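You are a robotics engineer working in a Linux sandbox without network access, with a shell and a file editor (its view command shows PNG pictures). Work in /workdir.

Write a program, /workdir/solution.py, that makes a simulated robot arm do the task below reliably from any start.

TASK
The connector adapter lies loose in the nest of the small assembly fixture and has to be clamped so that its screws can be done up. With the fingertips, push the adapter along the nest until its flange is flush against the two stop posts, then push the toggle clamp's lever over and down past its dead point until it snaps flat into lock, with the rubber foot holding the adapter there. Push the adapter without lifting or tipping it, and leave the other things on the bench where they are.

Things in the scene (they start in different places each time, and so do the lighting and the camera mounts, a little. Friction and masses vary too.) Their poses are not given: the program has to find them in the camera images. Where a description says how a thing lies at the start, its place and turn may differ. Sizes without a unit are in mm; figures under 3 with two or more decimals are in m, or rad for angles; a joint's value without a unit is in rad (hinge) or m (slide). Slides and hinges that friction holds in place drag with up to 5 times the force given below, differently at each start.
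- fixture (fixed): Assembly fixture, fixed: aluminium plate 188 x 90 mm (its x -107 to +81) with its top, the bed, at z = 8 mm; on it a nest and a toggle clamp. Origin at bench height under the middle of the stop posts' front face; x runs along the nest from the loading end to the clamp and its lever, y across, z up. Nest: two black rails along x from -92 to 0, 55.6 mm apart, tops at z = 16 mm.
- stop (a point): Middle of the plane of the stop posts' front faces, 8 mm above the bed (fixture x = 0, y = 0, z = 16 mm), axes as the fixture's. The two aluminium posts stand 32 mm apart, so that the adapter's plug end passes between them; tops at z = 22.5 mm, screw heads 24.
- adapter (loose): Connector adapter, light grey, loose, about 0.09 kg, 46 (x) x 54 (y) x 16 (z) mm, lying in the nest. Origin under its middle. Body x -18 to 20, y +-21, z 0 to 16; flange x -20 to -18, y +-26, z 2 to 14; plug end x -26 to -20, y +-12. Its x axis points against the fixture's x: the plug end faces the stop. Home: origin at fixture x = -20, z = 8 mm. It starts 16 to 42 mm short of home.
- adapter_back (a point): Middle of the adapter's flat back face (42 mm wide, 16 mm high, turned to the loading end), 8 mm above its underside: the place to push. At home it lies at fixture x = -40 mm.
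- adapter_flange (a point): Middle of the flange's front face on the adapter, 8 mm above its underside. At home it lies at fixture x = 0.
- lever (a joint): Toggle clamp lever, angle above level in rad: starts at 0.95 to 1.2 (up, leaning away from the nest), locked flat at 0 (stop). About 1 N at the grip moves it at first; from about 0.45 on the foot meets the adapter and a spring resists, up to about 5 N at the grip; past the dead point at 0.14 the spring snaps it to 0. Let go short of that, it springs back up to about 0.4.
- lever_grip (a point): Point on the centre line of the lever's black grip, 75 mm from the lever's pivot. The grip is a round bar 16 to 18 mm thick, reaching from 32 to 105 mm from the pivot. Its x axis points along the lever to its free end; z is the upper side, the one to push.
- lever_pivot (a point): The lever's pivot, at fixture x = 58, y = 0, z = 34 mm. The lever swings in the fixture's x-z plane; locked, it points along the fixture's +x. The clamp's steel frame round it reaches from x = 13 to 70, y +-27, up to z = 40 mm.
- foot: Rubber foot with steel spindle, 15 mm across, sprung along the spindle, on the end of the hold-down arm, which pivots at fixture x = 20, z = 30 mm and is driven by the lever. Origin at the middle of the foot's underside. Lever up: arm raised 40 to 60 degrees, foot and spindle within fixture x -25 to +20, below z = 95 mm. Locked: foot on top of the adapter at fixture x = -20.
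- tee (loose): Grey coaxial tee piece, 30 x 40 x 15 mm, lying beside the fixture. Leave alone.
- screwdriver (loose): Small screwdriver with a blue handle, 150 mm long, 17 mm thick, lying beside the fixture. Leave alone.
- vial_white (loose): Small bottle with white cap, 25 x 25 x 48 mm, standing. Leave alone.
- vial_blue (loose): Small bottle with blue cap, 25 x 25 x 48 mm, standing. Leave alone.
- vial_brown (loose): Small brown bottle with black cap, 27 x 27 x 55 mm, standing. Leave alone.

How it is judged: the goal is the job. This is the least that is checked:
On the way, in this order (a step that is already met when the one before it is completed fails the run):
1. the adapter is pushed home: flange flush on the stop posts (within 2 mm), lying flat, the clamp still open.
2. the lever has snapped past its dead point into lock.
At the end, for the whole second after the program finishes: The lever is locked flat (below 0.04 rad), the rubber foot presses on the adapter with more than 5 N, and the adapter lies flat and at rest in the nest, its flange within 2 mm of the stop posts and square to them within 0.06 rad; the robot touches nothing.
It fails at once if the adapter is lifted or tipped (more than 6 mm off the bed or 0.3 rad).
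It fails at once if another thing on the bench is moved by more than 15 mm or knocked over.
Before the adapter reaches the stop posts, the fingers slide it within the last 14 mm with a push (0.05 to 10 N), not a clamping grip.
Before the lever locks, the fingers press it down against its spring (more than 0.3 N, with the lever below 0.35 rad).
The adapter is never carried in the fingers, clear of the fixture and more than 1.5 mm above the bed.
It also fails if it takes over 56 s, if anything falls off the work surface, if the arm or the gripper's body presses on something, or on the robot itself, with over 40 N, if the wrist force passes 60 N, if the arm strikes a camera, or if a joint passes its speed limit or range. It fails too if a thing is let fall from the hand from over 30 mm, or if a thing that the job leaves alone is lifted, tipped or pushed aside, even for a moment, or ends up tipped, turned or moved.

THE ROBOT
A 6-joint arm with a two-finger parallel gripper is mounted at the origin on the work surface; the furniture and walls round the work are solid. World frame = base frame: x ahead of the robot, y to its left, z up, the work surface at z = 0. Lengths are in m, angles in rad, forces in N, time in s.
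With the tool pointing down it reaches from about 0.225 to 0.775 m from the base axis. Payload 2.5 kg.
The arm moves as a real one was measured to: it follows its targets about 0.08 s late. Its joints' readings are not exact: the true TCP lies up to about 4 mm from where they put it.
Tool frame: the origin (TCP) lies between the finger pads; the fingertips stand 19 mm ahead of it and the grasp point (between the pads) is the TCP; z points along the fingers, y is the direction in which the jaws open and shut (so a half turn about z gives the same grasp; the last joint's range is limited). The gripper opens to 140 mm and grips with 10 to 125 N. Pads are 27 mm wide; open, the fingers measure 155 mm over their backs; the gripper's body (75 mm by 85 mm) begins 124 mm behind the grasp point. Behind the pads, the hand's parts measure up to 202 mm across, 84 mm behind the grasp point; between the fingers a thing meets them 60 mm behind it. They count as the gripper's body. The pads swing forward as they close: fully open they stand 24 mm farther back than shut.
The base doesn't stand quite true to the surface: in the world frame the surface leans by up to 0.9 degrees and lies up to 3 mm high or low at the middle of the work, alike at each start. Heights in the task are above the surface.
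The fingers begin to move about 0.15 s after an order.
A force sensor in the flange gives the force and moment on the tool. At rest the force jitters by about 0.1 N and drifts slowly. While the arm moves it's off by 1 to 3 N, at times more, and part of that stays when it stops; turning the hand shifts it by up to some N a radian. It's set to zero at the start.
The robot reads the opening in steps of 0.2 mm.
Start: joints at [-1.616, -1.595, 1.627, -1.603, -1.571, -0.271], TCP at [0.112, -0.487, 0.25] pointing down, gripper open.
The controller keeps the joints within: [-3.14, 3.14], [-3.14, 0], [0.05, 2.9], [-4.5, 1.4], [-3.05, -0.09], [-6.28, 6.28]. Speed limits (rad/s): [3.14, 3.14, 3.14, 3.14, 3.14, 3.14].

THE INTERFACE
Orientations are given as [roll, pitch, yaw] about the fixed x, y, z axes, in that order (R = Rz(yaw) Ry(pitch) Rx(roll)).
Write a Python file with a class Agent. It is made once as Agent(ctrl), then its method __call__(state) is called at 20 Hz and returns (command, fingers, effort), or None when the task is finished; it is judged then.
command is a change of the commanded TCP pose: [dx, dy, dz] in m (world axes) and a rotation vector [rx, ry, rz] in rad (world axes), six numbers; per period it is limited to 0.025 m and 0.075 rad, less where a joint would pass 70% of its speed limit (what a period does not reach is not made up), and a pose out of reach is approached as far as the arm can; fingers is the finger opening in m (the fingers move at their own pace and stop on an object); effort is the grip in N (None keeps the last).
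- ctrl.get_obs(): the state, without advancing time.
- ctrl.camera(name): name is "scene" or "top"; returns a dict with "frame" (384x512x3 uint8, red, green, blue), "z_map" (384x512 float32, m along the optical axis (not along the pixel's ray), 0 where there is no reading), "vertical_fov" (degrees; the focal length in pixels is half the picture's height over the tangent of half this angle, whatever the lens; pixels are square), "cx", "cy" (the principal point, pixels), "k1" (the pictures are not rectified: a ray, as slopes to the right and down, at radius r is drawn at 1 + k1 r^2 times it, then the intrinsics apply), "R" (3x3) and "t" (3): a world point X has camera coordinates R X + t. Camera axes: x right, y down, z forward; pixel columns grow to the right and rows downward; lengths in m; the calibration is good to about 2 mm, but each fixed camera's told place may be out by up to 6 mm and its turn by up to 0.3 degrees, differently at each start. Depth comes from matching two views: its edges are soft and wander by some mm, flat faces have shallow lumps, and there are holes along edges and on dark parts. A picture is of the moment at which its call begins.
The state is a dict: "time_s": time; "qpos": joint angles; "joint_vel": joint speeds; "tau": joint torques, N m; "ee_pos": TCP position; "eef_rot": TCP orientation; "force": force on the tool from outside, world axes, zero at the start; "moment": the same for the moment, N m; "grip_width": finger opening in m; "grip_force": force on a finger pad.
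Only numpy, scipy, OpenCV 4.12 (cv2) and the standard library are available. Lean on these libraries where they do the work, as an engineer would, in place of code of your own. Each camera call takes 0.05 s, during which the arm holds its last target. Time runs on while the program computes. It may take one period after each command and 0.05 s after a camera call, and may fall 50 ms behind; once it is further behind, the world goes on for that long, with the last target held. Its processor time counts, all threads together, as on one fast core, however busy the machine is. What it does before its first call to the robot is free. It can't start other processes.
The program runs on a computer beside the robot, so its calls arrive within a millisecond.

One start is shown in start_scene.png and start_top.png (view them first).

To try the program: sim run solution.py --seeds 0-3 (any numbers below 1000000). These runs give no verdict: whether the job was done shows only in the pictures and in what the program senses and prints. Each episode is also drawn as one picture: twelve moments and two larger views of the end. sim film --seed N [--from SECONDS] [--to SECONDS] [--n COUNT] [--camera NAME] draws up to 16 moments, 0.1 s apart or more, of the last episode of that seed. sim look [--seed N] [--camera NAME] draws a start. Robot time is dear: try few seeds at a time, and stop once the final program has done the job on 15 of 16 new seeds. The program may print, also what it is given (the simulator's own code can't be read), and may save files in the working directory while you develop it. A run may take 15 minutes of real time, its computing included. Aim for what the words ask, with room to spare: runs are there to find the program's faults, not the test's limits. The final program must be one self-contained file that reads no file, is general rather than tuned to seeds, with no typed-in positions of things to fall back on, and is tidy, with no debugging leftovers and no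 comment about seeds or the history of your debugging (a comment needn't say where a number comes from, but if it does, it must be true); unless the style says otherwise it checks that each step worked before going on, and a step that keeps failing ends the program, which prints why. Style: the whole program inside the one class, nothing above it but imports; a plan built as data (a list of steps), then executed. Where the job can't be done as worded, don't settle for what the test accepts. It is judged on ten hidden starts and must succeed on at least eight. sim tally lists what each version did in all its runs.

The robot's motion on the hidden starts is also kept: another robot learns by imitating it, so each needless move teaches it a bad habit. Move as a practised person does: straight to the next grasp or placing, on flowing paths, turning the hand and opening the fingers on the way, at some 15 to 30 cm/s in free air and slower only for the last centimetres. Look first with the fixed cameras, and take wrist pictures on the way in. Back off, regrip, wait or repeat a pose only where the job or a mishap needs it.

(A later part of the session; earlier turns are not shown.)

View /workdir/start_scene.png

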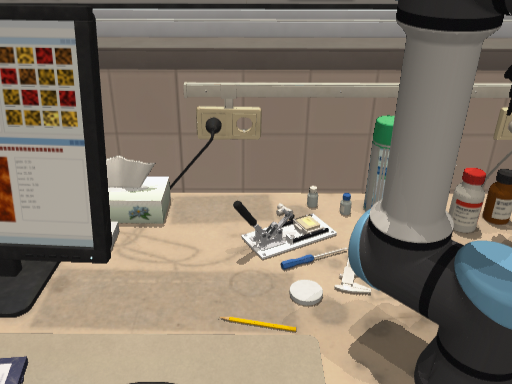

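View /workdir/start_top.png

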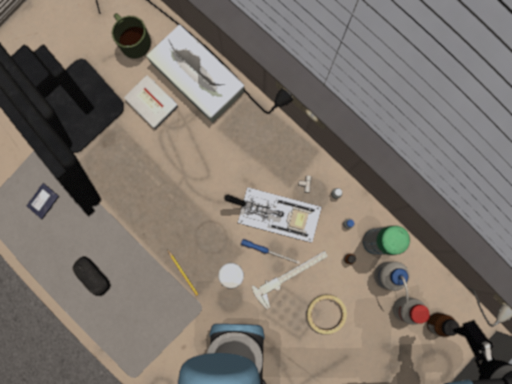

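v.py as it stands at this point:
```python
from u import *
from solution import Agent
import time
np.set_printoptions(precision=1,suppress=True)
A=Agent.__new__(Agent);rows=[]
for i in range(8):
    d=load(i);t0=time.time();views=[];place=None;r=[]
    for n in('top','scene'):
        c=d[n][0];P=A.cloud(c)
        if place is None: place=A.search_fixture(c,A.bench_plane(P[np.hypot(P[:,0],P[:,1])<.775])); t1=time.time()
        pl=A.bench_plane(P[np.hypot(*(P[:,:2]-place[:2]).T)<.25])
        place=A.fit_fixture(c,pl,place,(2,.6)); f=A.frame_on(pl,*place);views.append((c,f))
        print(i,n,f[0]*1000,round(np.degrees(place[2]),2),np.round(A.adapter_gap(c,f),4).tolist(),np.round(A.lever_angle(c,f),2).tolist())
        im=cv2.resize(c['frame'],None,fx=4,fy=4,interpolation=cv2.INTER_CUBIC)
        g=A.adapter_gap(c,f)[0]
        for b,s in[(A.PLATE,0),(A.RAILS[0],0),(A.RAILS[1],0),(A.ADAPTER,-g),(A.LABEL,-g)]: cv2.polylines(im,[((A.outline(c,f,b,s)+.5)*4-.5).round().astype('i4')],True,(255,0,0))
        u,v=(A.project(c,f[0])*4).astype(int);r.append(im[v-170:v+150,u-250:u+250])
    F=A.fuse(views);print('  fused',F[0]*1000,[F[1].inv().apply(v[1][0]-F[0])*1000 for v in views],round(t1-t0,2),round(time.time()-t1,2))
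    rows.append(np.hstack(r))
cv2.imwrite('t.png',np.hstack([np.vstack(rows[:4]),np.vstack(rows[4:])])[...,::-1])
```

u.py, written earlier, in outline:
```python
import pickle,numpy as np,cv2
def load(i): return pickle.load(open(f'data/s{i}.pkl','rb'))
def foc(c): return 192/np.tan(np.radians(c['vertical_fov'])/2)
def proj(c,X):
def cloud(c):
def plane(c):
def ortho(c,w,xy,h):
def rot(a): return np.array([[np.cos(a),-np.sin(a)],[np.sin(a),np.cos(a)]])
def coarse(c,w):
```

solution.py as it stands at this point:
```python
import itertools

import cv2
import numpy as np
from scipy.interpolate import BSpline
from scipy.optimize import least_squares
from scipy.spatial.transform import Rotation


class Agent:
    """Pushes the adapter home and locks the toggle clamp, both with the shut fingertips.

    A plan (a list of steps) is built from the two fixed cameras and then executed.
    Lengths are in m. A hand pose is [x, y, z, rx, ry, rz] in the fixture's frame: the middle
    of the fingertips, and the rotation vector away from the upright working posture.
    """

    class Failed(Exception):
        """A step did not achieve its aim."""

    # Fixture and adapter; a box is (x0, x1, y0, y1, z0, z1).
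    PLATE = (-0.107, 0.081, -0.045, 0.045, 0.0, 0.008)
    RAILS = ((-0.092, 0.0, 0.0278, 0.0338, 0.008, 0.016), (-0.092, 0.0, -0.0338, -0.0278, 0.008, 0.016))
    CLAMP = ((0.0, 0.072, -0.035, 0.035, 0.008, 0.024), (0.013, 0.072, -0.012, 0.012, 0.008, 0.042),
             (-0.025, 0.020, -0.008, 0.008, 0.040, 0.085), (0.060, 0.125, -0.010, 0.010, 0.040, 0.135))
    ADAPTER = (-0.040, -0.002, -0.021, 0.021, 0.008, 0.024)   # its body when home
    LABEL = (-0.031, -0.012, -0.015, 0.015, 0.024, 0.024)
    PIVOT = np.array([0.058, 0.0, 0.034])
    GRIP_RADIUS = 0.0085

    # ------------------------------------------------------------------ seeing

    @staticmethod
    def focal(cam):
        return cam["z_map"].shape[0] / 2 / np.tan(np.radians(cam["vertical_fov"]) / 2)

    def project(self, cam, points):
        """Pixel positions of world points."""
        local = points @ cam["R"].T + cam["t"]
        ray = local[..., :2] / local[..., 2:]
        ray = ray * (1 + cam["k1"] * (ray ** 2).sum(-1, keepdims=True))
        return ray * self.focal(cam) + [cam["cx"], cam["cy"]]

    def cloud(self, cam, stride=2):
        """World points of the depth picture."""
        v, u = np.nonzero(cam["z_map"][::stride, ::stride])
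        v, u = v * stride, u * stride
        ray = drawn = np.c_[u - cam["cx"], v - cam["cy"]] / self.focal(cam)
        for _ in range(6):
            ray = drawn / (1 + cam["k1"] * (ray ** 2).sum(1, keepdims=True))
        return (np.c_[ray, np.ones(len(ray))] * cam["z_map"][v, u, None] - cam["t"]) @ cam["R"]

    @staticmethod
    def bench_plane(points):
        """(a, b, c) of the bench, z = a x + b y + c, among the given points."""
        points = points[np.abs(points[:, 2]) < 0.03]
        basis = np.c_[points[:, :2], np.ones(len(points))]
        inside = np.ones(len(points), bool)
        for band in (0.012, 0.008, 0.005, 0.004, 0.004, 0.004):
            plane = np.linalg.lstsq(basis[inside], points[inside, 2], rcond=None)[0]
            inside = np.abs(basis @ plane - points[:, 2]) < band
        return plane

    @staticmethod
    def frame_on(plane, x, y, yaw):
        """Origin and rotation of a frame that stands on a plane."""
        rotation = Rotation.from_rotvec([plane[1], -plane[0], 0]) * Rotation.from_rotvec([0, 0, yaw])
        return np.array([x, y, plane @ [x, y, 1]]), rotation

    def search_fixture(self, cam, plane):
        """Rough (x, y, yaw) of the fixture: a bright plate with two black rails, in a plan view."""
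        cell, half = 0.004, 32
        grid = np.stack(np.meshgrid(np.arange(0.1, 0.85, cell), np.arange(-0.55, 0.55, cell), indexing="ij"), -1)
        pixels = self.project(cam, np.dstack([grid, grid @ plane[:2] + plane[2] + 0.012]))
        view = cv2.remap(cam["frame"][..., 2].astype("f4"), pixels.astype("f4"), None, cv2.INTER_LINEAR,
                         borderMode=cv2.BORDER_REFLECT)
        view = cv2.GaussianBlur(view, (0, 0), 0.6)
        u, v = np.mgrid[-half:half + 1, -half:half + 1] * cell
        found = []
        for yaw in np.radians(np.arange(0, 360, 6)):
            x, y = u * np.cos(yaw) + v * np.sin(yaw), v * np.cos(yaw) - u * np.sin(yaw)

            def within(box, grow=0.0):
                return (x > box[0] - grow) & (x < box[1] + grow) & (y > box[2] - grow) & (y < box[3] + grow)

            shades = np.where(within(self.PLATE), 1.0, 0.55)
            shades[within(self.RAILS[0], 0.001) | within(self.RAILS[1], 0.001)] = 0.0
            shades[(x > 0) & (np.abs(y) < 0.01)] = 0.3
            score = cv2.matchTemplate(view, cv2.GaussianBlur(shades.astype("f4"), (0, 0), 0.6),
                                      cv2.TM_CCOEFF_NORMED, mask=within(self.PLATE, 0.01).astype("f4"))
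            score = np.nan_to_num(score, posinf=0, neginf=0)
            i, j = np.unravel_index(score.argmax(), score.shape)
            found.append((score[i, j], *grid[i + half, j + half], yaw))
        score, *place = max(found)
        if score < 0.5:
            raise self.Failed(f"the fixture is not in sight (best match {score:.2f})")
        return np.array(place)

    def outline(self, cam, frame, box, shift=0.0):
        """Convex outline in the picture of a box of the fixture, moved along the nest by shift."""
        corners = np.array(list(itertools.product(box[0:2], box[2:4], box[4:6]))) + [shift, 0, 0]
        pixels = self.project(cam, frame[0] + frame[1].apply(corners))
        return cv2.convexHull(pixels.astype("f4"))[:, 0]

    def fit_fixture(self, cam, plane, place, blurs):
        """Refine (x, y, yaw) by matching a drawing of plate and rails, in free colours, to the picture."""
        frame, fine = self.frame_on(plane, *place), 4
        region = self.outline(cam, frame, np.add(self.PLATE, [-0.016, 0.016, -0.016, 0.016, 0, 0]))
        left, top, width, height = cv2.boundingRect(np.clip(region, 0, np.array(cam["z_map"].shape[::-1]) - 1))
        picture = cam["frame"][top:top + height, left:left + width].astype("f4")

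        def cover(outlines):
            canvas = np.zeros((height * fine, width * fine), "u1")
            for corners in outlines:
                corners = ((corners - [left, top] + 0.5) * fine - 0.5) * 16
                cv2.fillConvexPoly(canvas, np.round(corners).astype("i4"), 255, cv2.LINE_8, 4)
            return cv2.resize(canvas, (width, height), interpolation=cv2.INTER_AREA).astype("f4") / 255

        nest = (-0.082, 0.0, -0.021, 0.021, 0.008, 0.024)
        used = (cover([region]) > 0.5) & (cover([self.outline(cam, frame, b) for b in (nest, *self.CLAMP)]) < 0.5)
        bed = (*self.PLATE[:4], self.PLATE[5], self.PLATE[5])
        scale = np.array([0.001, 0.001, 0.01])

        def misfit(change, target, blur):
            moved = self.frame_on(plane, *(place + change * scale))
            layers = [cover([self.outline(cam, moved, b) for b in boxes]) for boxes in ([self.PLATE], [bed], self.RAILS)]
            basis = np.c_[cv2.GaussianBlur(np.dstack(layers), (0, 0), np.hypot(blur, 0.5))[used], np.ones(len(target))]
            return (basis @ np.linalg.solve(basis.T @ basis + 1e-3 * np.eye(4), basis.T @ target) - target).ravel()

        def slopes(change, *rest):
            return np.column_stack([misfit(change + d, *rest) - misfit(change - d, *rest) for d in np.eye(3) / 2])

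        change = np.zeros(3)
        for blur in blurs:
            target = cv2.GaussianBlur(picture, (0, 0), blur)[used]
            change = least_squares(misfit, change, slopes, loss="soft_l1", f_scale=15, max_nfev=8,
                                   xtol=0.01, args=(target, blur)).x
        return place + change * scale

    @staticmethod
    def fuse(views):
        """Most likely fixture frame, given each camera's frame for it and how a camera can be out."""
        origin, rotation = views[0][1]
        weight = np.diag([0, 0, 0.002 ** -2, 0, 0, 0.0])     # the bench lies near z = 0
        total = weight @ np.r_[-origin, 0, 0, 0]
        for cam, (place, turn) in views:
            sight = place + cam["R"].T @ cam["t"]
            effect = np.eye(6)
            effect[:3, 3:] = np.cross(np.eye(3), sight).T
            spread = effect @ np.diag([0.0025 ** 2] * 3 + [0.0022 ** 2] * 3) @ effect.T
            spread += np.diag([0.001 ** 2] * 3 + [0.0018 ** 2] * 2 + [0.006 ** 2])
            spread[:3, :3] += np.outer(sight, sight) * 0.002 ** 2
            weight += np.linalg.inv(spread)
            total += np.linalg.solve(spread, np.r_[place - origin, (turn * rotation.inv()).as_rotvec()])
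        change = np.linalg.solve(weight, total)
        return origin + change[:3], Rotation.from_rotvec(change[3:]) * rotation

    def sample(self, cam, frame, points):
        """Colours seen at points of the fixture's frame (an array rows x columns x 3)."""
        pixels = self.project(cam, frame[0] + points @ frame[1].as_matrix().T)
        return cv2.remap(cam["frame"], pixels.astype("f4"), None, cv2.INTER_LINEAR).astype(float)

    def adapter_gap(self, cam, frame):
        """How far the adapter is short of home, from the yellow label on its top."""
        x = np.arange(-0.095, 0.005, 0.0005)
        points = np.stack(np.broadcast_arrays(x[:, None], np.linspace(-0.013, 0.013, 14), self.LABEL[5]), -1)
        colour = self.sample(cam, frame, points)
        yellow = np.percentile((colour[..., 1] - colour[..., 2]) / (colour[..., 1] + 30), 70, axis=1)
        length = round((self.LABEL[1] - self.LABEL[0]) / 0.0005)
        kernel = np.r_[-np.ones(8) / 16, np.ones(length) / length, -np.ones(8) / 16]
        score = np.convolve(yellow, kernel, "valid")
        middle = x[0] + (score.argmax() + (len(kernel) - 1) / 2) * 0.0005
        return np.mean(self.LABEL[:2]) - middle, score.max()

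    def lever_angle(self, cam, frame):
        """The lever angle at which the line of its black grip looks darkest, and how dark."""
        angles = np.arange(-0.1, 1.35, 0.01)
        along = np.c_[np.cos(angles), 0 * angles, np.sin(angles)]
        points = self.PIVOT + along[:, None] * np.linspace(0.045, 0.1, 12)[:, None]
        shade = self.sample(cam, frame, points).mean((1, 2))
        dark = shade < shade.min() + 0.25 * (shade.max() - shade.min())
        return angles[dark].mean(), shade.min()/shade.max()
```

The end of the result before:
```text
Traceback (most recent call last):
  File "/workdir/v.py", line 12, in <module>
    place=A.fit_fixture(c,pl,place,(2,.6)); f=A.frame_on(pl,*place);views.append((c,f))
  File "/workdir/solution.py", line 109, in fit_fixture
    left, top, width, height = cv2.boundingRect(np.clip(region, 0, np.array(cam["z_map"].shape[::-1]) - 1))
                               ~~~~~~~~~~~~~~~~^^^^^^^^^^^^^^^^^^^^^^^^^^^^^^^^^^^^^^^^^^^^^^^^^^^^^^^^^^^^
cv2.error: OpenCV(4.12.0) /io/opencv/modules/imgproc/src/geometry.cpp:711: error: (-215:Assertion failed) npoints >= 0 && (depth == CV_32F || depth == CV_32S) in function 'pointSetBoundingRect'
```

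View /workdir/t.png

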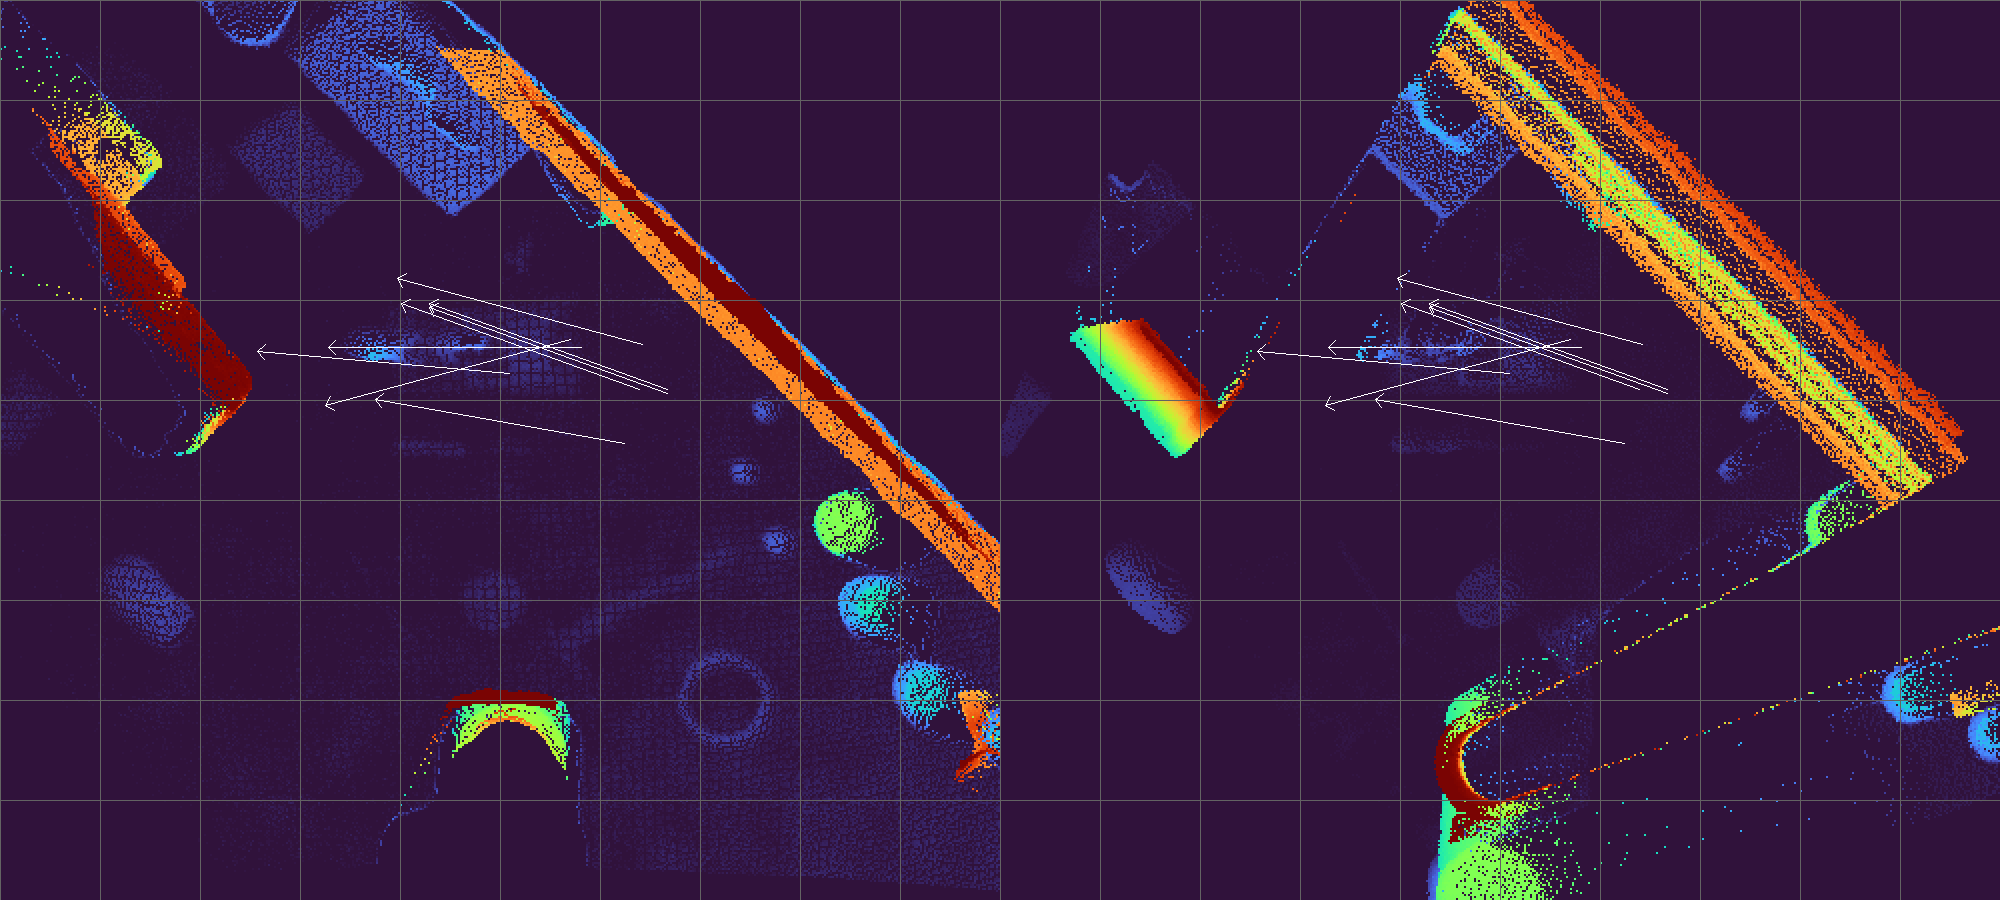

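```bash
cd /workdir; python3 - <<'E'
s=open('solution.py').read()
s=s.replace('''        left, top, width, height = cv2.boundingRect(np.clip(region, 0, np.array(cam["z_map"].shape[::-1]) - 1))''','''        last_pixel = np.array(cam["z_map"].shape[::-1]) - 1
        left, top, width, height = cv2.boundingRect(np.clip(region, 0, last_pixel).astype("f4"))''')
open('solution.py','w').write(s)
E
OMP_NUM_THREADS=1 python3 v.py
```

View /workdir/t.png

```text
0 top [545.6 -61.5   0.4] 69.23 [0.0232, 0.0838] [1.15, 0.12]
0 scene [537.6 -66.4  -6.5] 69.34 [0.0232, 0.1144] [1.11, 0.29]
  fused [541.  -63.8  -0.9] [array([ 3.8, -3.5,  1.4]), array([-3.6,  2.3, -5.7])] 0.33 0.09
1 top [528.8  38.4  -4.1] 106.62 [0.0353, 0.0801] [1.13, 0.17]
1 scene [537.1  31.4  -9.9] 106.92 [0.0373, 0.1013] [1.11, 0.11]
  fused [533.4  34.3  -2.5] [array([ 5.3,  3.2, -1.5]), array([-3.8, -2.8, -7.3])] 0.33 0.08
2 top [546.3 -34.2  -3.5] 72.3 [0.0293, 0.0793] [1.11, 0.07]
2 scene [540.  -31.5 -10.5] 72.7 [0.0293, 0.1256] [1.04, 0.12]
  fused [543.2 -32.7  -2.8] [array([-0.5, -3.4, -0.8]), array([ 0.3,  3.4, -7.7])] 0.33 0.07
3 top [549.6  28.6  -3.1] 92.34 [0.0412, 0.0846] [1.17, 0.14]
3 scene [551.5  36.1  -2.4] 92.41 [0.0418, 0.1016] [1.14, 0.12]
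  fused [551.2  32.7  -1.3] [array([-4.1,  1.7, -1.9]), array([ 3.4, -0.5, -1.1])] 0.33 0.08
4 top [548.7 -61.9  -4.2] 71.92 [0.0353, 0.0673] [1.19, 0.07]
4 scene [554.9 -64.1  -2.8] 72.38 [0.0278, 0.0938] [1.17, 0.23]
  fused [552.  -63.2  -1.2] [array([ 0.3,  3.5, -3. ]), array([ 0.1, -3. , -1.6])] 0.32 0.08
5 top [477.2 -12.7  -1.2] 80.06 [0.0498, 0.0766] [1.07, 0.17]
5 scene [483.7 -12.9  -2.4] 80.28 [0.0483, 0.0841] [0.99, 0.07]
  fused [480.7 -13.   -0.7] [array([-0.3,  3.5, -0.6]), array([ 0.7, -2.9, -1.7])] 0.33 0.09
6 top [537.2  98.8  -0.9] 83.94 [0.0242, 0.0488] [1.14, 0.33]
6 scene [539.7 106.4  -0.1] 84.13 [0.0183, 0.1024] [1.13, 0.12]
  fused [538.3 103.2  -0. ] [array([-4.4,  0.6, -1. ]), array([ 3.4, -1.1, -0. ])] 0.33 0.09
7 top [583.3 -34.1  -2.2] 78.01 [0.0373, 0.0739] [1.18, 0.08]
7 scene [576.  -34.3  -6.6] 77.53 [0.0358, 0.0804] [1.17, 0.23]
  fused [579.  -34.2  -1.5] [array([ 1. , -4.2, -0.7]), array([-0.6,  2.8, -5.1])] 0.34 0.07
```

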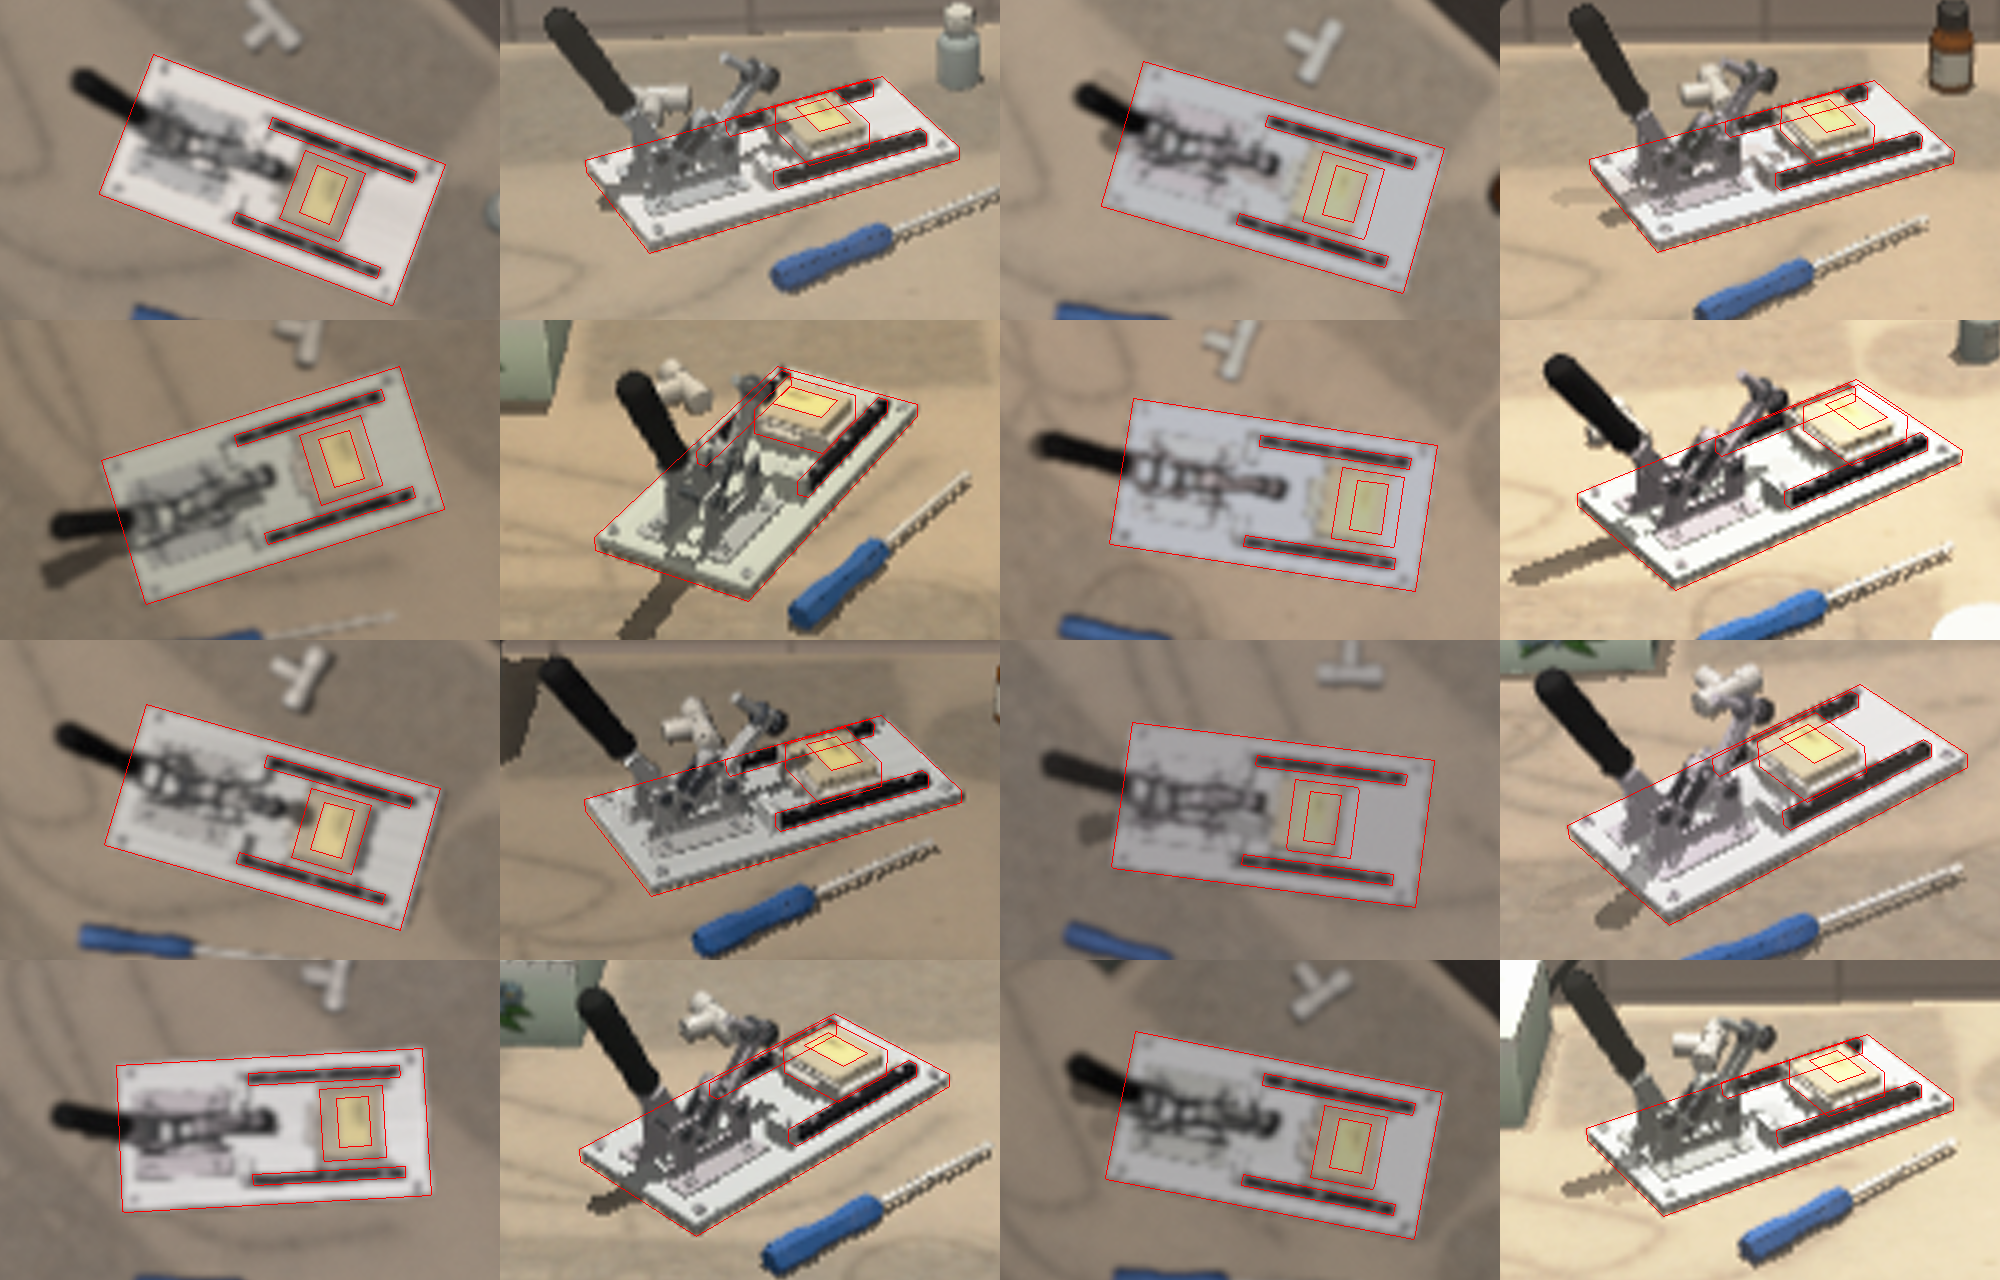

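```bash
cd /workdir; cat > v2.py <<'E'
from u import *
from solution import Agent
A=Agent.__new__(Agent);V=[]
for i in range(8):
    d=load(i);place=None;r=[]
    for n in('top','scene'):
        c=d[n][0];P=A.cloud(c)
        if place is None: place=A.search_fixture(c,A.bench_plane(P[np.hypot(P[:,0],P[:,1])<.775]))
        pl=A.bench_plane(P[np.hypot(*(P[:,:2]-place[:2]).T)<.25])
        place=A.fit_fixture(c,pl,place,(2,.6)); f=A.frame_on(pl,*place)
        x=np.arange(-.1,0.0,.0002)
        col=A.sample(c,f,np.stack(np.broadcast_arrays(x[None],np.arange(-.025,.025,.0002)[:,None],.024),-1))
        im=col.astype('u1').copy()
        y=np.percentile(((col[...,1]-col[...,2])/(col[...,1]+30))[60:190],70,axis=0)
        y2=np.percentile(((col[...,0]-col[...,2])/(col[...,1]+30))[60:190],50,axis=0)
        for k in range(0,500,50): cv2.line(im,(k,0),(k,20),(0,0,255))
        cv2.polylines(im,[np.c_[np.arange(500),200-y*500].astype('i4')],False,(255,0,0))
        cv2.polylines(im,[np.c_[np.arange(500),200-y2*500].astype('i4')],False,(0,0,255))
        r.append(im)
    V.append(np.hstack(r))
cv2.imwrite('t.png',np.hstack([np.vstack(V[:4]),np.vstack(V[4:])])[...,::-1])
E
python3 v2.py
```

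View /workdir/t.png

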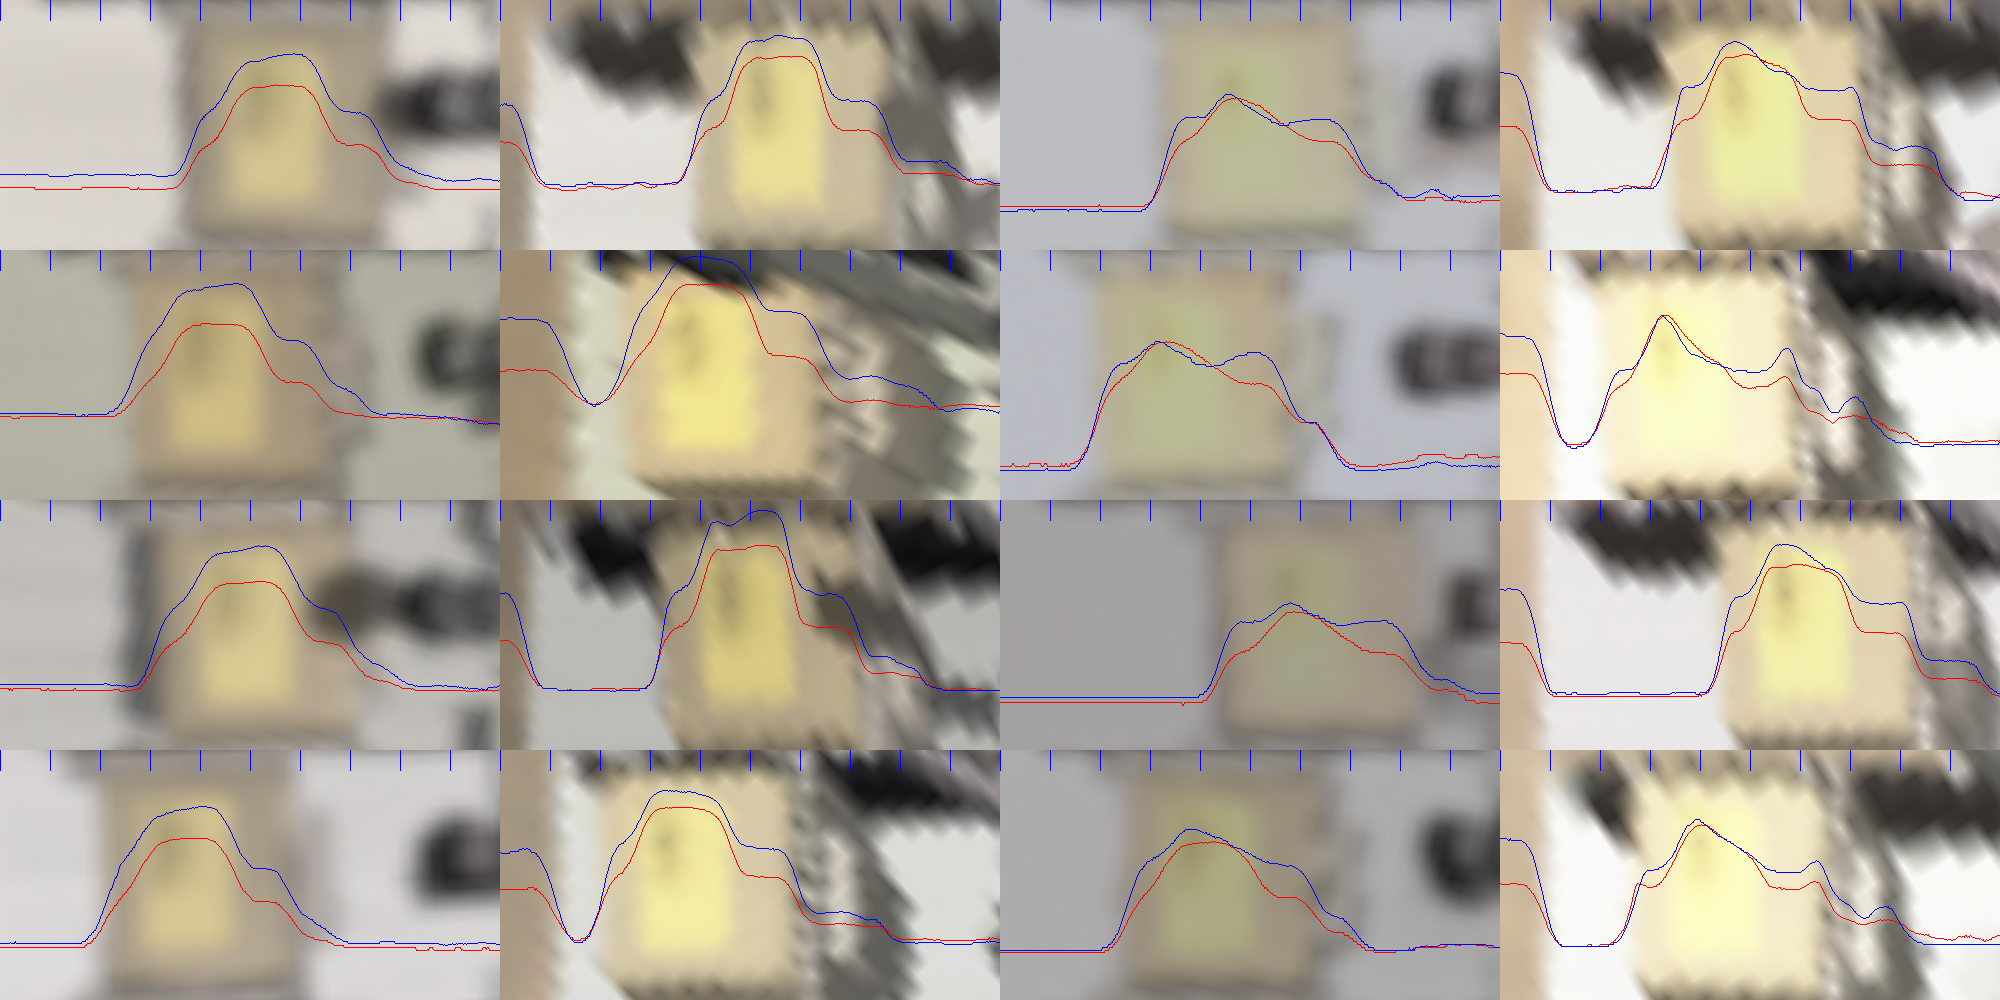

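```bash
cd /workdir; python3 - <<'E'
s=open('solution.py').read()
s=s[:s.index('    def adapter_gap')]
s=s.replace('''    ADAPTER = (-0.040, -0.002, -0.021, 0.021, 0.008, 0.024)   # its body when home
    LABEL = (-0.031, -0.012, -0.015, 0.015, 0.024, 0.024)
    PIVOT = np.array([0.058, 0.0, 0.034])
    GRIP_RADIUS = 0.0085
''','''    BACK_AT_HOME = -0.040
    ADAPTER_TOP = 0.024
    PIVOT = np.array([0.058, 0.0, 0.034])
    GRIP_RADIUS = 0.0085

    # The shut hand: its jaws lie along the nest, so the pads' full width lies across adapter and lever.
    TIP_AHEAD = 0.019
    TIP_HALF = 0.0075
    # Balls (height above the fingertips, offset towards the base, radius) that stand for hand and wrist.
    BALLS = np.array([(0.012, 0, 0.012), (0.045, 0, 0.018), (0.11, 0, 0.06), (0.17, 0, 0.05), (0.23, 0, 0.045),
                      (0.29, 0, 0.045), (0.35, 0, 0.045), (0.345, 0.06, 0.05), (0.345, 0.12, 0.05)])
    MARGIN = 0.03

    PUSH_HEIGHT = 0.016
    LANDING_ROOM = 0.012
    PRESS_RADIUS = 0.078
    PERIOD = 0.05
    ACCELERATION = 0.6
    TURN_RATE = 0.8
    FREE, NEAR, SLIDE, CREEP = 0.28, 0.12, 0.045, 0.012    # speeds, m/s
    STOP_FORCE = 3.5
    BUMP_FORCE = 15.0
    ATTEMPTS = 3

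    def __init__(self, ctrl):
        self.ctrl = ctrl
        self.state = None
        self.commands = self.run()

    def __call__(self, state):
        self.state = state
        command = next(self.commands, None)
        return None if command is None else (command, 0.0, 40.0)

    def run(self):
        """Look, then execute the plan; after a failed step, plan what is left and try again."""
        try:
            self.survey()
        except self.Failed as failure:
            print(f"Giving up: {failure}")
            return
        for attempt in range(self.ATTEMPTS):
            try:
                for step in self.build_plan(attempt):
                    yield from self.execute(step)
                print("Done: the adapter is home and the clamp is locked.")
                return
            except self.Failed as failure:
                print(f"Step '{step['name']}' failed: {failure}")
                yield from self.back_out()
        print(f"Giving up after {self.ATTEMPTS} attempts.")
''')
s+='''    def adapter_gap(self, cam, frame):
        """How far the adapter is short of home, from the back edge of its top, which is warmer than the bed."""
        x = np.arange(-0.092, -0.005, 0.00025)
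        points = np.stack(np.broadcast_arrays(x[:, None], np.linspace(-0.017, 0.017, 18), self.ADAPTER_TOP), -1)
        red, green, blue = np.moveaxis(self.sample(cam, frame, points), -1, 0)
        warmth = np.percentile((red - blue) / (green + 30), 60, axis=1)
        middle = np.where(x > -0.075, warmth, -1).argmax()
        behind = np.nonzero(warmth[:middle] < warmth[:middle].min(initial=1) + 0.075)[0]
        if not len(behind) or warmth[middle] - warmth.min() < 0.11:
            return None
        return self.BACK_AT_HOME - x[behind[-1]]

    def lever_angle(self, cam, frame):
        """The lever angle at which the line of its black grip looks darkest."""
        angles = np.arange(-0.2, 1.45, 0.01)
        along = np.c_[np.cos(angles), 0 * angles, np.sin(angles)]
        points = self.PIVOT + along[:, None] * np.linspace(0.045, 0.1, 12)[:, None]
        shade = self.sample(cam, frame, points).mean((1, 2))
        runs, _ = label(shade < shade.min() + 0.25 * np.ptp(shade))
        return angles[runs == runs[shade.argmin()]].mean()

    def survey(self):
        """Find the fixture, the adapter, the lever and whatever stands in the arm's way."""
        top, scene = self.ctrl.camera("top"), self.ctrl.camera("scene")
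        clouds = self.cloud(top), self.cloud(scene)
        place = self.search_fixture(top, self.bench_plane(clouds[0][np.hypot(*clouds[0][:, :2].T) < 0.775]))
        views = []
        for cam, points in zip((top, scene), clouds):
            plane = self.bench_plane(points[np.hypot(*(points[:, :2] - place[:2]).T) < 0.25])
            place = self.fit_fixture(cam, plane, place, blurs=(3.0, 1.5, 0.6))
            views.append((cam, self.frame_on(plane, *place)))
        self.scene_frame = views[1][1]
        if np.linalg.norm(views[0][1][0] - self.scene_frame[0]) > 0.03:
            raise self.Failed("the two cameras disagree on where the fixture is")
        self.origin, self.axes = self.fuse(views)
        gaps = [gap for gap in (self.adapter_gap(*view) for view in views) if gap is not None]
        if not gaps:
            raise self.Failed("no adapter is seen in the nest")
        self.gap, self.home = max(gaps), False
        self.lever = np.clip(self.lever_angle(*views[1]), 0.95, 1.2)

        # Of the two working postures, take the one for which the last joint turns least.
        position, tool = self.state["ee_pos"], Rotation.from_euler("xyz", self.state["eef_rot"])
        swung = Rotation.from_euler("z", np.arctan2(*self.origin[1::-1]) - np.arctan2(*position[1::-1])) * tool
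        self.upright = min((Rotation.from_euler("xz", [np.pi, yaw]) for yaw in (-np.pi / 2, np.pi / 2)),
                           key=lambda posture: (self.axes * posture * swung.inv()).magnitude())
        self.target, self.speed = self.measured_pose(), 0.0
        self.obstacles = self.standing_things(clouds[0], position)

    def standing_things(self, points, hand):
        """Tops of everything that stands on or round the bench, other than the robot and the fixture."""
        local = self.axes.inv().apply(points - self.origin)
        robot = (np.hypot(*points[:, :2].T) < 0.26) | ((np.hypot(*(points - hand)[:, :2].T) < 0.15)
                                                        & (points[:, 2] > hand[2] - 0.08))
        fixture = (np.abs(local[:, 1]) < 0.04) & (local[:, 0] > -0.09) & (local[:, 0] < 0.15) & (local[:, 2] < 0.16)
        local = local[~robot & ~fixture & (local[:, 2] > 0.03) & (np.hypot(*points[:, :2].T) < 0.85)]
        local = local[np.argsort(-local[:, 2])]
        return local[np.unique(np.round(local[:, :2] / 0.008), axis=0, return_index=True)[1]]

    # ------------------------------------------------------------------ planning

    def clearance(self, poses):
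        """Least distance of hand and wrist, over the poses, from the columns under the obstacles' tops."""
        up = Rotation.from_rotvec(poses[:, 3:]).apply([0, 0, 1.0])
        inward = (self.axes.inv().apply(-self.origin) - poses[:, :3]) * [1, 1, 0]
        inward /= np.linalg.norm(inward, axis=1, keepdims=True)
        centres = poses[:, None, :3] + up[:, None] * self.BALLS[:, :1] + inward[:, None] * self.BALLS[:, 1:2]
        centres, radii = centres.reshape(-1, 3), np.tile(self.BALLS[:, 2], len(poses))
        tops = self.obstacles[cdist(self.obstacles[:, :2], poses[:, :2]).min(1) < 0.25]
        squared = cdist(centres[:, :2], tops[:, :2], "sqeuclidean") + np.maximum(centres[:, 2:] - tops[:, 2], 0) ** 2
        return (np.sqrt(squared.min(1, initial=1.0)) - radii).min()

    def first_clear(self, options, poses_of):
        """The first option whose poses keep the margin, or else the one that comes nearest to it."""
        rated = []
        for option in options:
            rated.append(self.clearance(np.array(poses_of(option))))
            if rated[-1] >= self.MARGIN:
                return option
        return options[int(np.argmax(np.round(rated, 3)))]

    @staticmethod
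    def leans(sideways, forward):
        """Rotation vectors for all pairs of leans (degrees), the most upright first."""
        return sorted((np.radians([side, ahead, 0]) for side in sideways for ahead in forward), key=np.linalg.norm)

    def on_lever(self, angle, lean):
        """Hand pose in which the fingertips touch the upper side of the grip at this lever angle."""
        along, upper = np.array([np.cos(angle), 0, np.sin(angle)]), np.array([-np.sin(angle), 0, np.cos(angle)])
        standoff = self.GRIP_RADIUS + self.TIP_HALF * abs(np.sin(angle + lean[1]))
        return np.r_[self.PIVOT + self.PRESS_RADIUS * along + standoff * upper, lean]

    def push_steps(self, attempt):
        """Come down behind the adapter and slide it to the stop posts."""
        touch = self.BACK_AT_HOME - self.TIP_HALF
        landing, z = touch - self.gap - self.LANDING_ROOM - 0.004 * attempt, self.PUSH_HEIGHT
        lean = self.first_clear(self.leans(range(-12, 13, 3), (0, 3, 6)), lambda lean: [
            np.r_[landing, 0, height, lean] for height in (0.06, 0.09, 0.12)])
        descent = [(np.r_[landing, 0, 0.10, lean], self.FREE), (np.r_[landing, 0, 0.045, lean], self.NEAR),
                   (np.r_[landing, 0, z + 0.008, lean], self.SLIDE), (np.r_[landing, 0, z, lean], self.SLIDE),
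                   (np.r_[landing + 0.005, 0, z, lean], self.SLIDE)]

        def route(option):
            """Way in from afar, raised by some height and bowed towards the base."""
            rise, bow = option
            points = []
            for share in (0.3, 0.75):
                pose = self.target + share * (descent[0][0] - self.target)
                pose[2] += rise
                inward = self.axes.inv().apply(-self.origin)[:2] - pose[:2]
                pose[:2] += bow * inward / np.linalg.norm(inward)
                points.append((pose, self.FREE))
            return points + descent

        def free_air(option):
            poses = self.curve(route(option))[0][::12]
            return poses[poses[:, 2] > 0.09]

        detours = sorted(itertools.product((0.03, 0.06, 0.1, 0.14), (0.0, 0.03, 0.06)), key=np.linalg.norm)
        way_in = route(self.first_clear(detours, free_air)) if attempt == 0 else descent
        slide = [(np.r_[touch - 0.010, 0, z, lean], self.SLIDE), (np.r_[touch - 0.008, 0, z, lean], self.CREEP),
                 (np.r_[touch + 0.012, 0, z, lean], self.CREEP)]
        return [dict(name="reach behind the adapter", via=way_in, flow=True),
                dict(name="push the adapter home", via=slide, straight=True, until=self.meets_stop,
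                     check=self.check_home)], lean

    def lever_steps(self, attempt, push_lean):
        """Go over the raised foot, swing the lever down through its dead point, and lift off."""
        def lift_off(lean):
            return self.on_lever(0, lean) + [-0.025, 0, 0.07, 0, 0, 0]

        lean = self.first_clear(self.leans(range(-9, 10, 3), range(-30, 1, 5)), lambda lean: [
            self.on_lever(angle, lean) for angle in (1.2, 0.8, 0.4, 0.0)] + [lift_off(lean)])
        over = []
        if push_lean is not None:
            clear = self.BACK_AT_HOME - self.TIP_HALF - 0.012
            over = [(np.r_[clear, 0, 0.022, push_lean], self.NEAR), (np.r_[clear, 0, 0.07, push_lean], self.FREE),
                    (np.r_[clear, 0, 0.13, 0.8 * push_lean + 0.2 * lean], self.FREE),
                    (np.r_[0.02, 0, 0.125, 0.3 * push_lean + 0.7 * lean], self.FREE)]
        angles = np.linspace(self.lever + 0.15, 0.045 - 0.035 * attempt, 12)
        swing = [(self.on_lever(a, lean), np.interp(a, [0.1, 0.5], [0.03, 0.09])) for a in angles]
        return [dict(name="press the lever into lock", via=over + swing),
                dict(name="lift off", via=[(lift_off(lean), self.FREE)], check=self.check_locked)]

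    def build_plan(self, attempt):
        """The steps that are still to be done. Each follows a curve through (pose, speed) points."""
        push, lean = ([], None) if self.home else self.push_steps(attempt)
        return push + self.lever_steps(attempt, lean)

    # ------------------------------------------------------------------ moving

    def measured_pose(self):
        tool = Rotation.from_euler("xyz", self.state["eef_rot"])
        tip = self.state["ee_pos"] + tool.apply([0, 0, self.TIP_AHEAD])
        return np.r_[self.axes.inv().apply(tip - self.origin), (self.axes.inv() * tool * self.upright.inv()).as_rotvec()]

    def command_to(self, pose):
        """The change of the commanded TCP pose that makes this hand pose the target."""
        old, new = (self.axes * Rotation.from_rotvec(p[3:]) * self.upright for p in (self.target, pose))
        ahead = [0, 0, self.TIP_AHEAD]
        shift = self.axes.apply(pose[:3] - self.target[:3]) - new.apply(ahead) + old.apply(ahead)
        self.target = pose
        return np.r_[shift, (new * old.inv()).as_rotvec()]

    def curve(self, via, straight=False):
        """Poses and speed limits along a B-spline from the present target, shaped by the via points."""
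        points = np.array([np.r_[self.target, via[0][1]]] + [np.r_[pose, speed] for pose, speed in via])
        degree = 1 if straight else min(3, len(via))
        knots = np.r_[np.zeros(degree), np.linspace(0, 1, len(points) - degree + 1), np.ones(degree)]
        dense = BSpline(knots, points, degree)(np.linspace(0, 1, 400))
        return dense[:, :6], dense[:, 6]

    def schedule(self, poses, limit, flow):
        """One pose per period, within the limits on speed, turning and acceleration."""
        change = np.diff(poses, axis=0)
        length = np.linalg.norm(change[:, :3], axis=1) + 1e-9
        bend = np.linalg.norm(np.gradient(change[:, :3] / length[:, None], axis=0), axis=1) / length
        turn = np.linalg.norm(change[:, 3:], axis=1) / length
        allowed = np.minimum(np.sqrt(self.ACCELERATION / (bend + 1e-6)), self.TURN_RATE / (turn + 1e-6))
        squared = np.minimum(limit, np.r_[self.speed, allowed[1:], limit[-1] if flow else 0.0]) ** 2
        gain = 2 * self.ACCELERATION * np.r_[0, np.cumsum(length)]
        squared = np.minimum.accumulate(squared - gain) + gain
        speed = np.sqrt(np.maximum(np.minimum.accumulate((squared + gain)[::-1])[::-1] - gain, 0))
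        time = np.r_[0, np.cumsum(2 * length / (speed[1:] + speed[:-1] + 1e-6))]
        ticks = np.linspace(0, time[-1], int(np.ceil(time[-1] / self.PERIOD)) + 1)[1:]
        return np.column_stack([np.interp(ticks, time, column) for column in poses.T]), speed[-1]

    def execute(self, step):
        """Follow one step's curve, watching the force, then check the result."""
        poses, end_speed = self.schedule(*self.curve(step["via"], step.get("straight")), step.get("flow"))
        self.forces, self.speed, met = [], 0.0, False
        for pose in poses:
            yield self.command_to(pose)
            self.forces.append(self.axes.inv().apply(self.state["force"]))
            if "until" in step and (met := step["until"]()):
                break
            if np.linalg.norm(self.forces[-1]) > step.get("most", self.BUMP_FORCE):
                raise self.Failed(f"an unexpected force of {np.linalg.norm(self.forces[-1]):.0f} N")
        else:
            self.speed = end_speed
        if "until" in step and not met:
            raise self.Failed("the expected contact never came")
        if "check" in step:
            yield from step["check"]()

    def meets_stop(self):
        """Whether the force against the push has risen above that of the sliding just before."""
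        against = -np.array(self.forces)[:, 0]
        return len(against) > 4 and against[-1] - np.median(against[-16:-4]) > self.STOP_FORCE

    def check_home(self):
        """The push must have ended where the posts are, and the camera must not show a gap."""
        short = self.BACK_AT_HOME - self.TIP_HALF - self.measured_pose()[0]
        yield self.command_to(self.measured_pose())
        seen = self.adapter_gap(self.ctrl.camera("scene"), self.scene_frame)
        print("short", short, "seen", seen)
        self.gap = max(short if seen is None else seen, 0.0)
        if short > 0.012:
            raise self.Failed(f"the adapter stuck {1000 * self.gap:.0f} mm short of the posts")
        self.home = True

    def check_locked(self):
        for _ in range(3):
            yield np.zeros(6)
        self.lever = self.lever_angle(self.ctrl.camera("scene"), self.scene_frame)
        print("lever", self.lever)

    def back_out(self):
        yield from self.execute(dict(via=[(self.target + [-0.005, 0, 0.05, 0, 0, 0], self.NEAR)], most=np.inf))
'''
s=s.replace('from scipy.optimize','from scipy.ndimage import label\nfrom scipy.optimize').replace('from scipy.spatial.transform','from scipy.spatial.distance import cdist\nfrom scipy.spatial.transform')
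open('solution.py','w').write(s)
E
cat > v.py <<'E'
from u import *
from solution import Agent
import time,sys
np.set_printoptions(precision=1,suppress=True)
class C:
    def __init__(s,d): s.d=d
    def camera(s,n): return s.d[n][0]
for i in range(8):
    d=load(i);A=Agent(C(d));A.state=d['st'];t=time.time();A.survey();t1=time.time();P=A.build_plan(0)
    print(i,'t',round(t1-t,2),round(time.time()-t1,2),'gap',round(A.gap,4),A.adapter_gap(d['scene'][0],A.scene_frame).round(4),'lever',round(A.lever,2),len(A.obstacles),np.degrees(A.target[3:]))
    for s in P:
        p,A.speed=A.schedule(*A.curve(s['via'],s.get('straight')),s.get('flow'))
        if 'until' in s: p=p[p[:,0]<-.0475];A.speed=0
        print('   ',s['name'],len(p)*.05,'lean',np.degrees(p[-1,3:]),'clr',round(A.clearance(p),3),'maxz',p[:,2].max().round(3));A.target=p[-1]
E
OMP_NUM_THREADS=1 python3 v.py
```

```text
0 t 0.46 0.01 gap 0.022 0.022 lever 1.11 1725 [  0.1  -0.9 -56.3]
    reach behind the adapter 3.0500000000000003 lean [0. 0. 0.] clr 0.035 maxz 0.222
    push the adapter home 1.1500000000000001 lean [0. 0. 0.] clr 0.038 maxz 0.016
    press the lever into lock 2.9000000000000004 lean [0. 0. 0.] clr 0.042 maxz 0.126
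    lift off 0.7000000000000001 lean [0. 0. 0.] clr 0.082 maxz 0.113
1 t 0.46 0.0 gap 0.0362 0.0362 lever 1.12 1679 [ -0.3  -0.8 -93.8]
    reach behind the adapter 3.35 lean [0. 0. 0.] clr 0.032 maxz 0.225
    push the adapter home 1.4500000000000002 lean [0. 0. 0.] clr 0.055 maxz 0.016
    press the lever into lock 2.9000000000000004 lean [0. 0. 0.] clr 0.033 maxz 0.126
    lift off 0.7000000000000001 lean [0. 0. 0.] clr 0.034 maxz 0.113
2 t 0.47 0.0 gap 0.0297 0.0287 lever 1.05 1706 [  0.   -0.8 -59.6]
    reach behind the adapter 3.1 lean [0. 0. 0.] clr 0.038 maxz 0.226
    push the adapter home 1.35 lean [0. 0. 0.] clr 0.052 maxz 0.016
    press the lever into lock 2.85 lean [0. 0. 0.] clr 0.061 maxz 0.126
    lift off 0.7000000000000001 lean [0. 0. 0.] clr 0.092 maxz 0.113
3 t 0.45 0.0 gap 0.0395 0.0395 lever 1.14 1748 [  0.   -1.1 -79.3]
    reach behind the adapter 3.3000000000000003 lean [0. 0. 0.] clr 0.033 maxz 0.22
    push the adapter home 1.55 lean [0. 0. 0.] clr 0.061 maxz 0.016
    press the lever into lock 2.9000000000000004 lean [ 3. -5.  0.] clr 0.031 maxz 0.126
    lift off 0.7000000000000001 lean [ 3. -5.  0.] clr 0.031 maxz 0.113
4 t 0.46 0.01 gap 0.028 0.0267 lever 1.16 1657 [  0.2  -0.9 -59.2]
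    reach behind the adapter 3.1 lean [-6.  3.  0.] clr 0.03 maxz 0.223
    push the adapter home 1.3 lean [-6.  3.  0.] clr 0.032 maxz 0.016
    press the lever into lock 2.9000000000000004 lean [0. 0. 0.] clr 0.041 maxz 0.126
    lift off 0.7000000000000001 lean [0. 0. 0.] clr 0.068 maxz 0.113
5 t 0.48 0.0 gap 0.0417 0.0402 lever 0.99 1721 [  0.1  -1.1 -67.3]
    reach behind the adapter 2.95 lean [0. 0. 0.] clr 0.034 maxz 0.221
    push the adapter home 1.6 lean [0. 0. 0.] clr 0.065 maxz 0.016
    press the lever into lock 2.85 lean [0. 0. 0.] clr 0.064 maxz 0.126
    lift off 0.7000000000000001 lean [0. 0. 0.] clr 0.064 maxz 0.113
6 t 0.49 0.02 gap 0.0165 0.0165 lever 1.14 1753 [  0.   -0.9 -71.2]
    reach behind the adapter 3.5 lean [0. 0. 0.] clr 0.062 maxz 0.22
    push the adapter home 1.05 lean [0. 0. 0.] clr 0.107 maxz 0.016
    press the lever into lock 2.8000000000000003 lean [  9. -30.   0.] clr 0.018 maxz 0.126
    lift off 0.7000000000000001 lean [  9. -30.   0.] clr 0.018 maxz 0.116
7 t 0.48 0.01 gap 0.0352 0.034 lever 1.17 1744 [  0.2  -0.8 -64.8]
    reach behind the adapter 3.2 lean [-12.   3.   0.] clr 0.032 maxz 0.224
    push the adapter home 1.4500000000000002 lean [-12.   3.   0.] clr 0.035 maxz 0.016
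    press the lever into lock 2.9000000000000004 lean [0. 0. 0.] clr 0.05 maxz 0.126
    lift off 0.7000000000000001 lean [0. 0. 0.] clr 0.079 maxz 0.113
```

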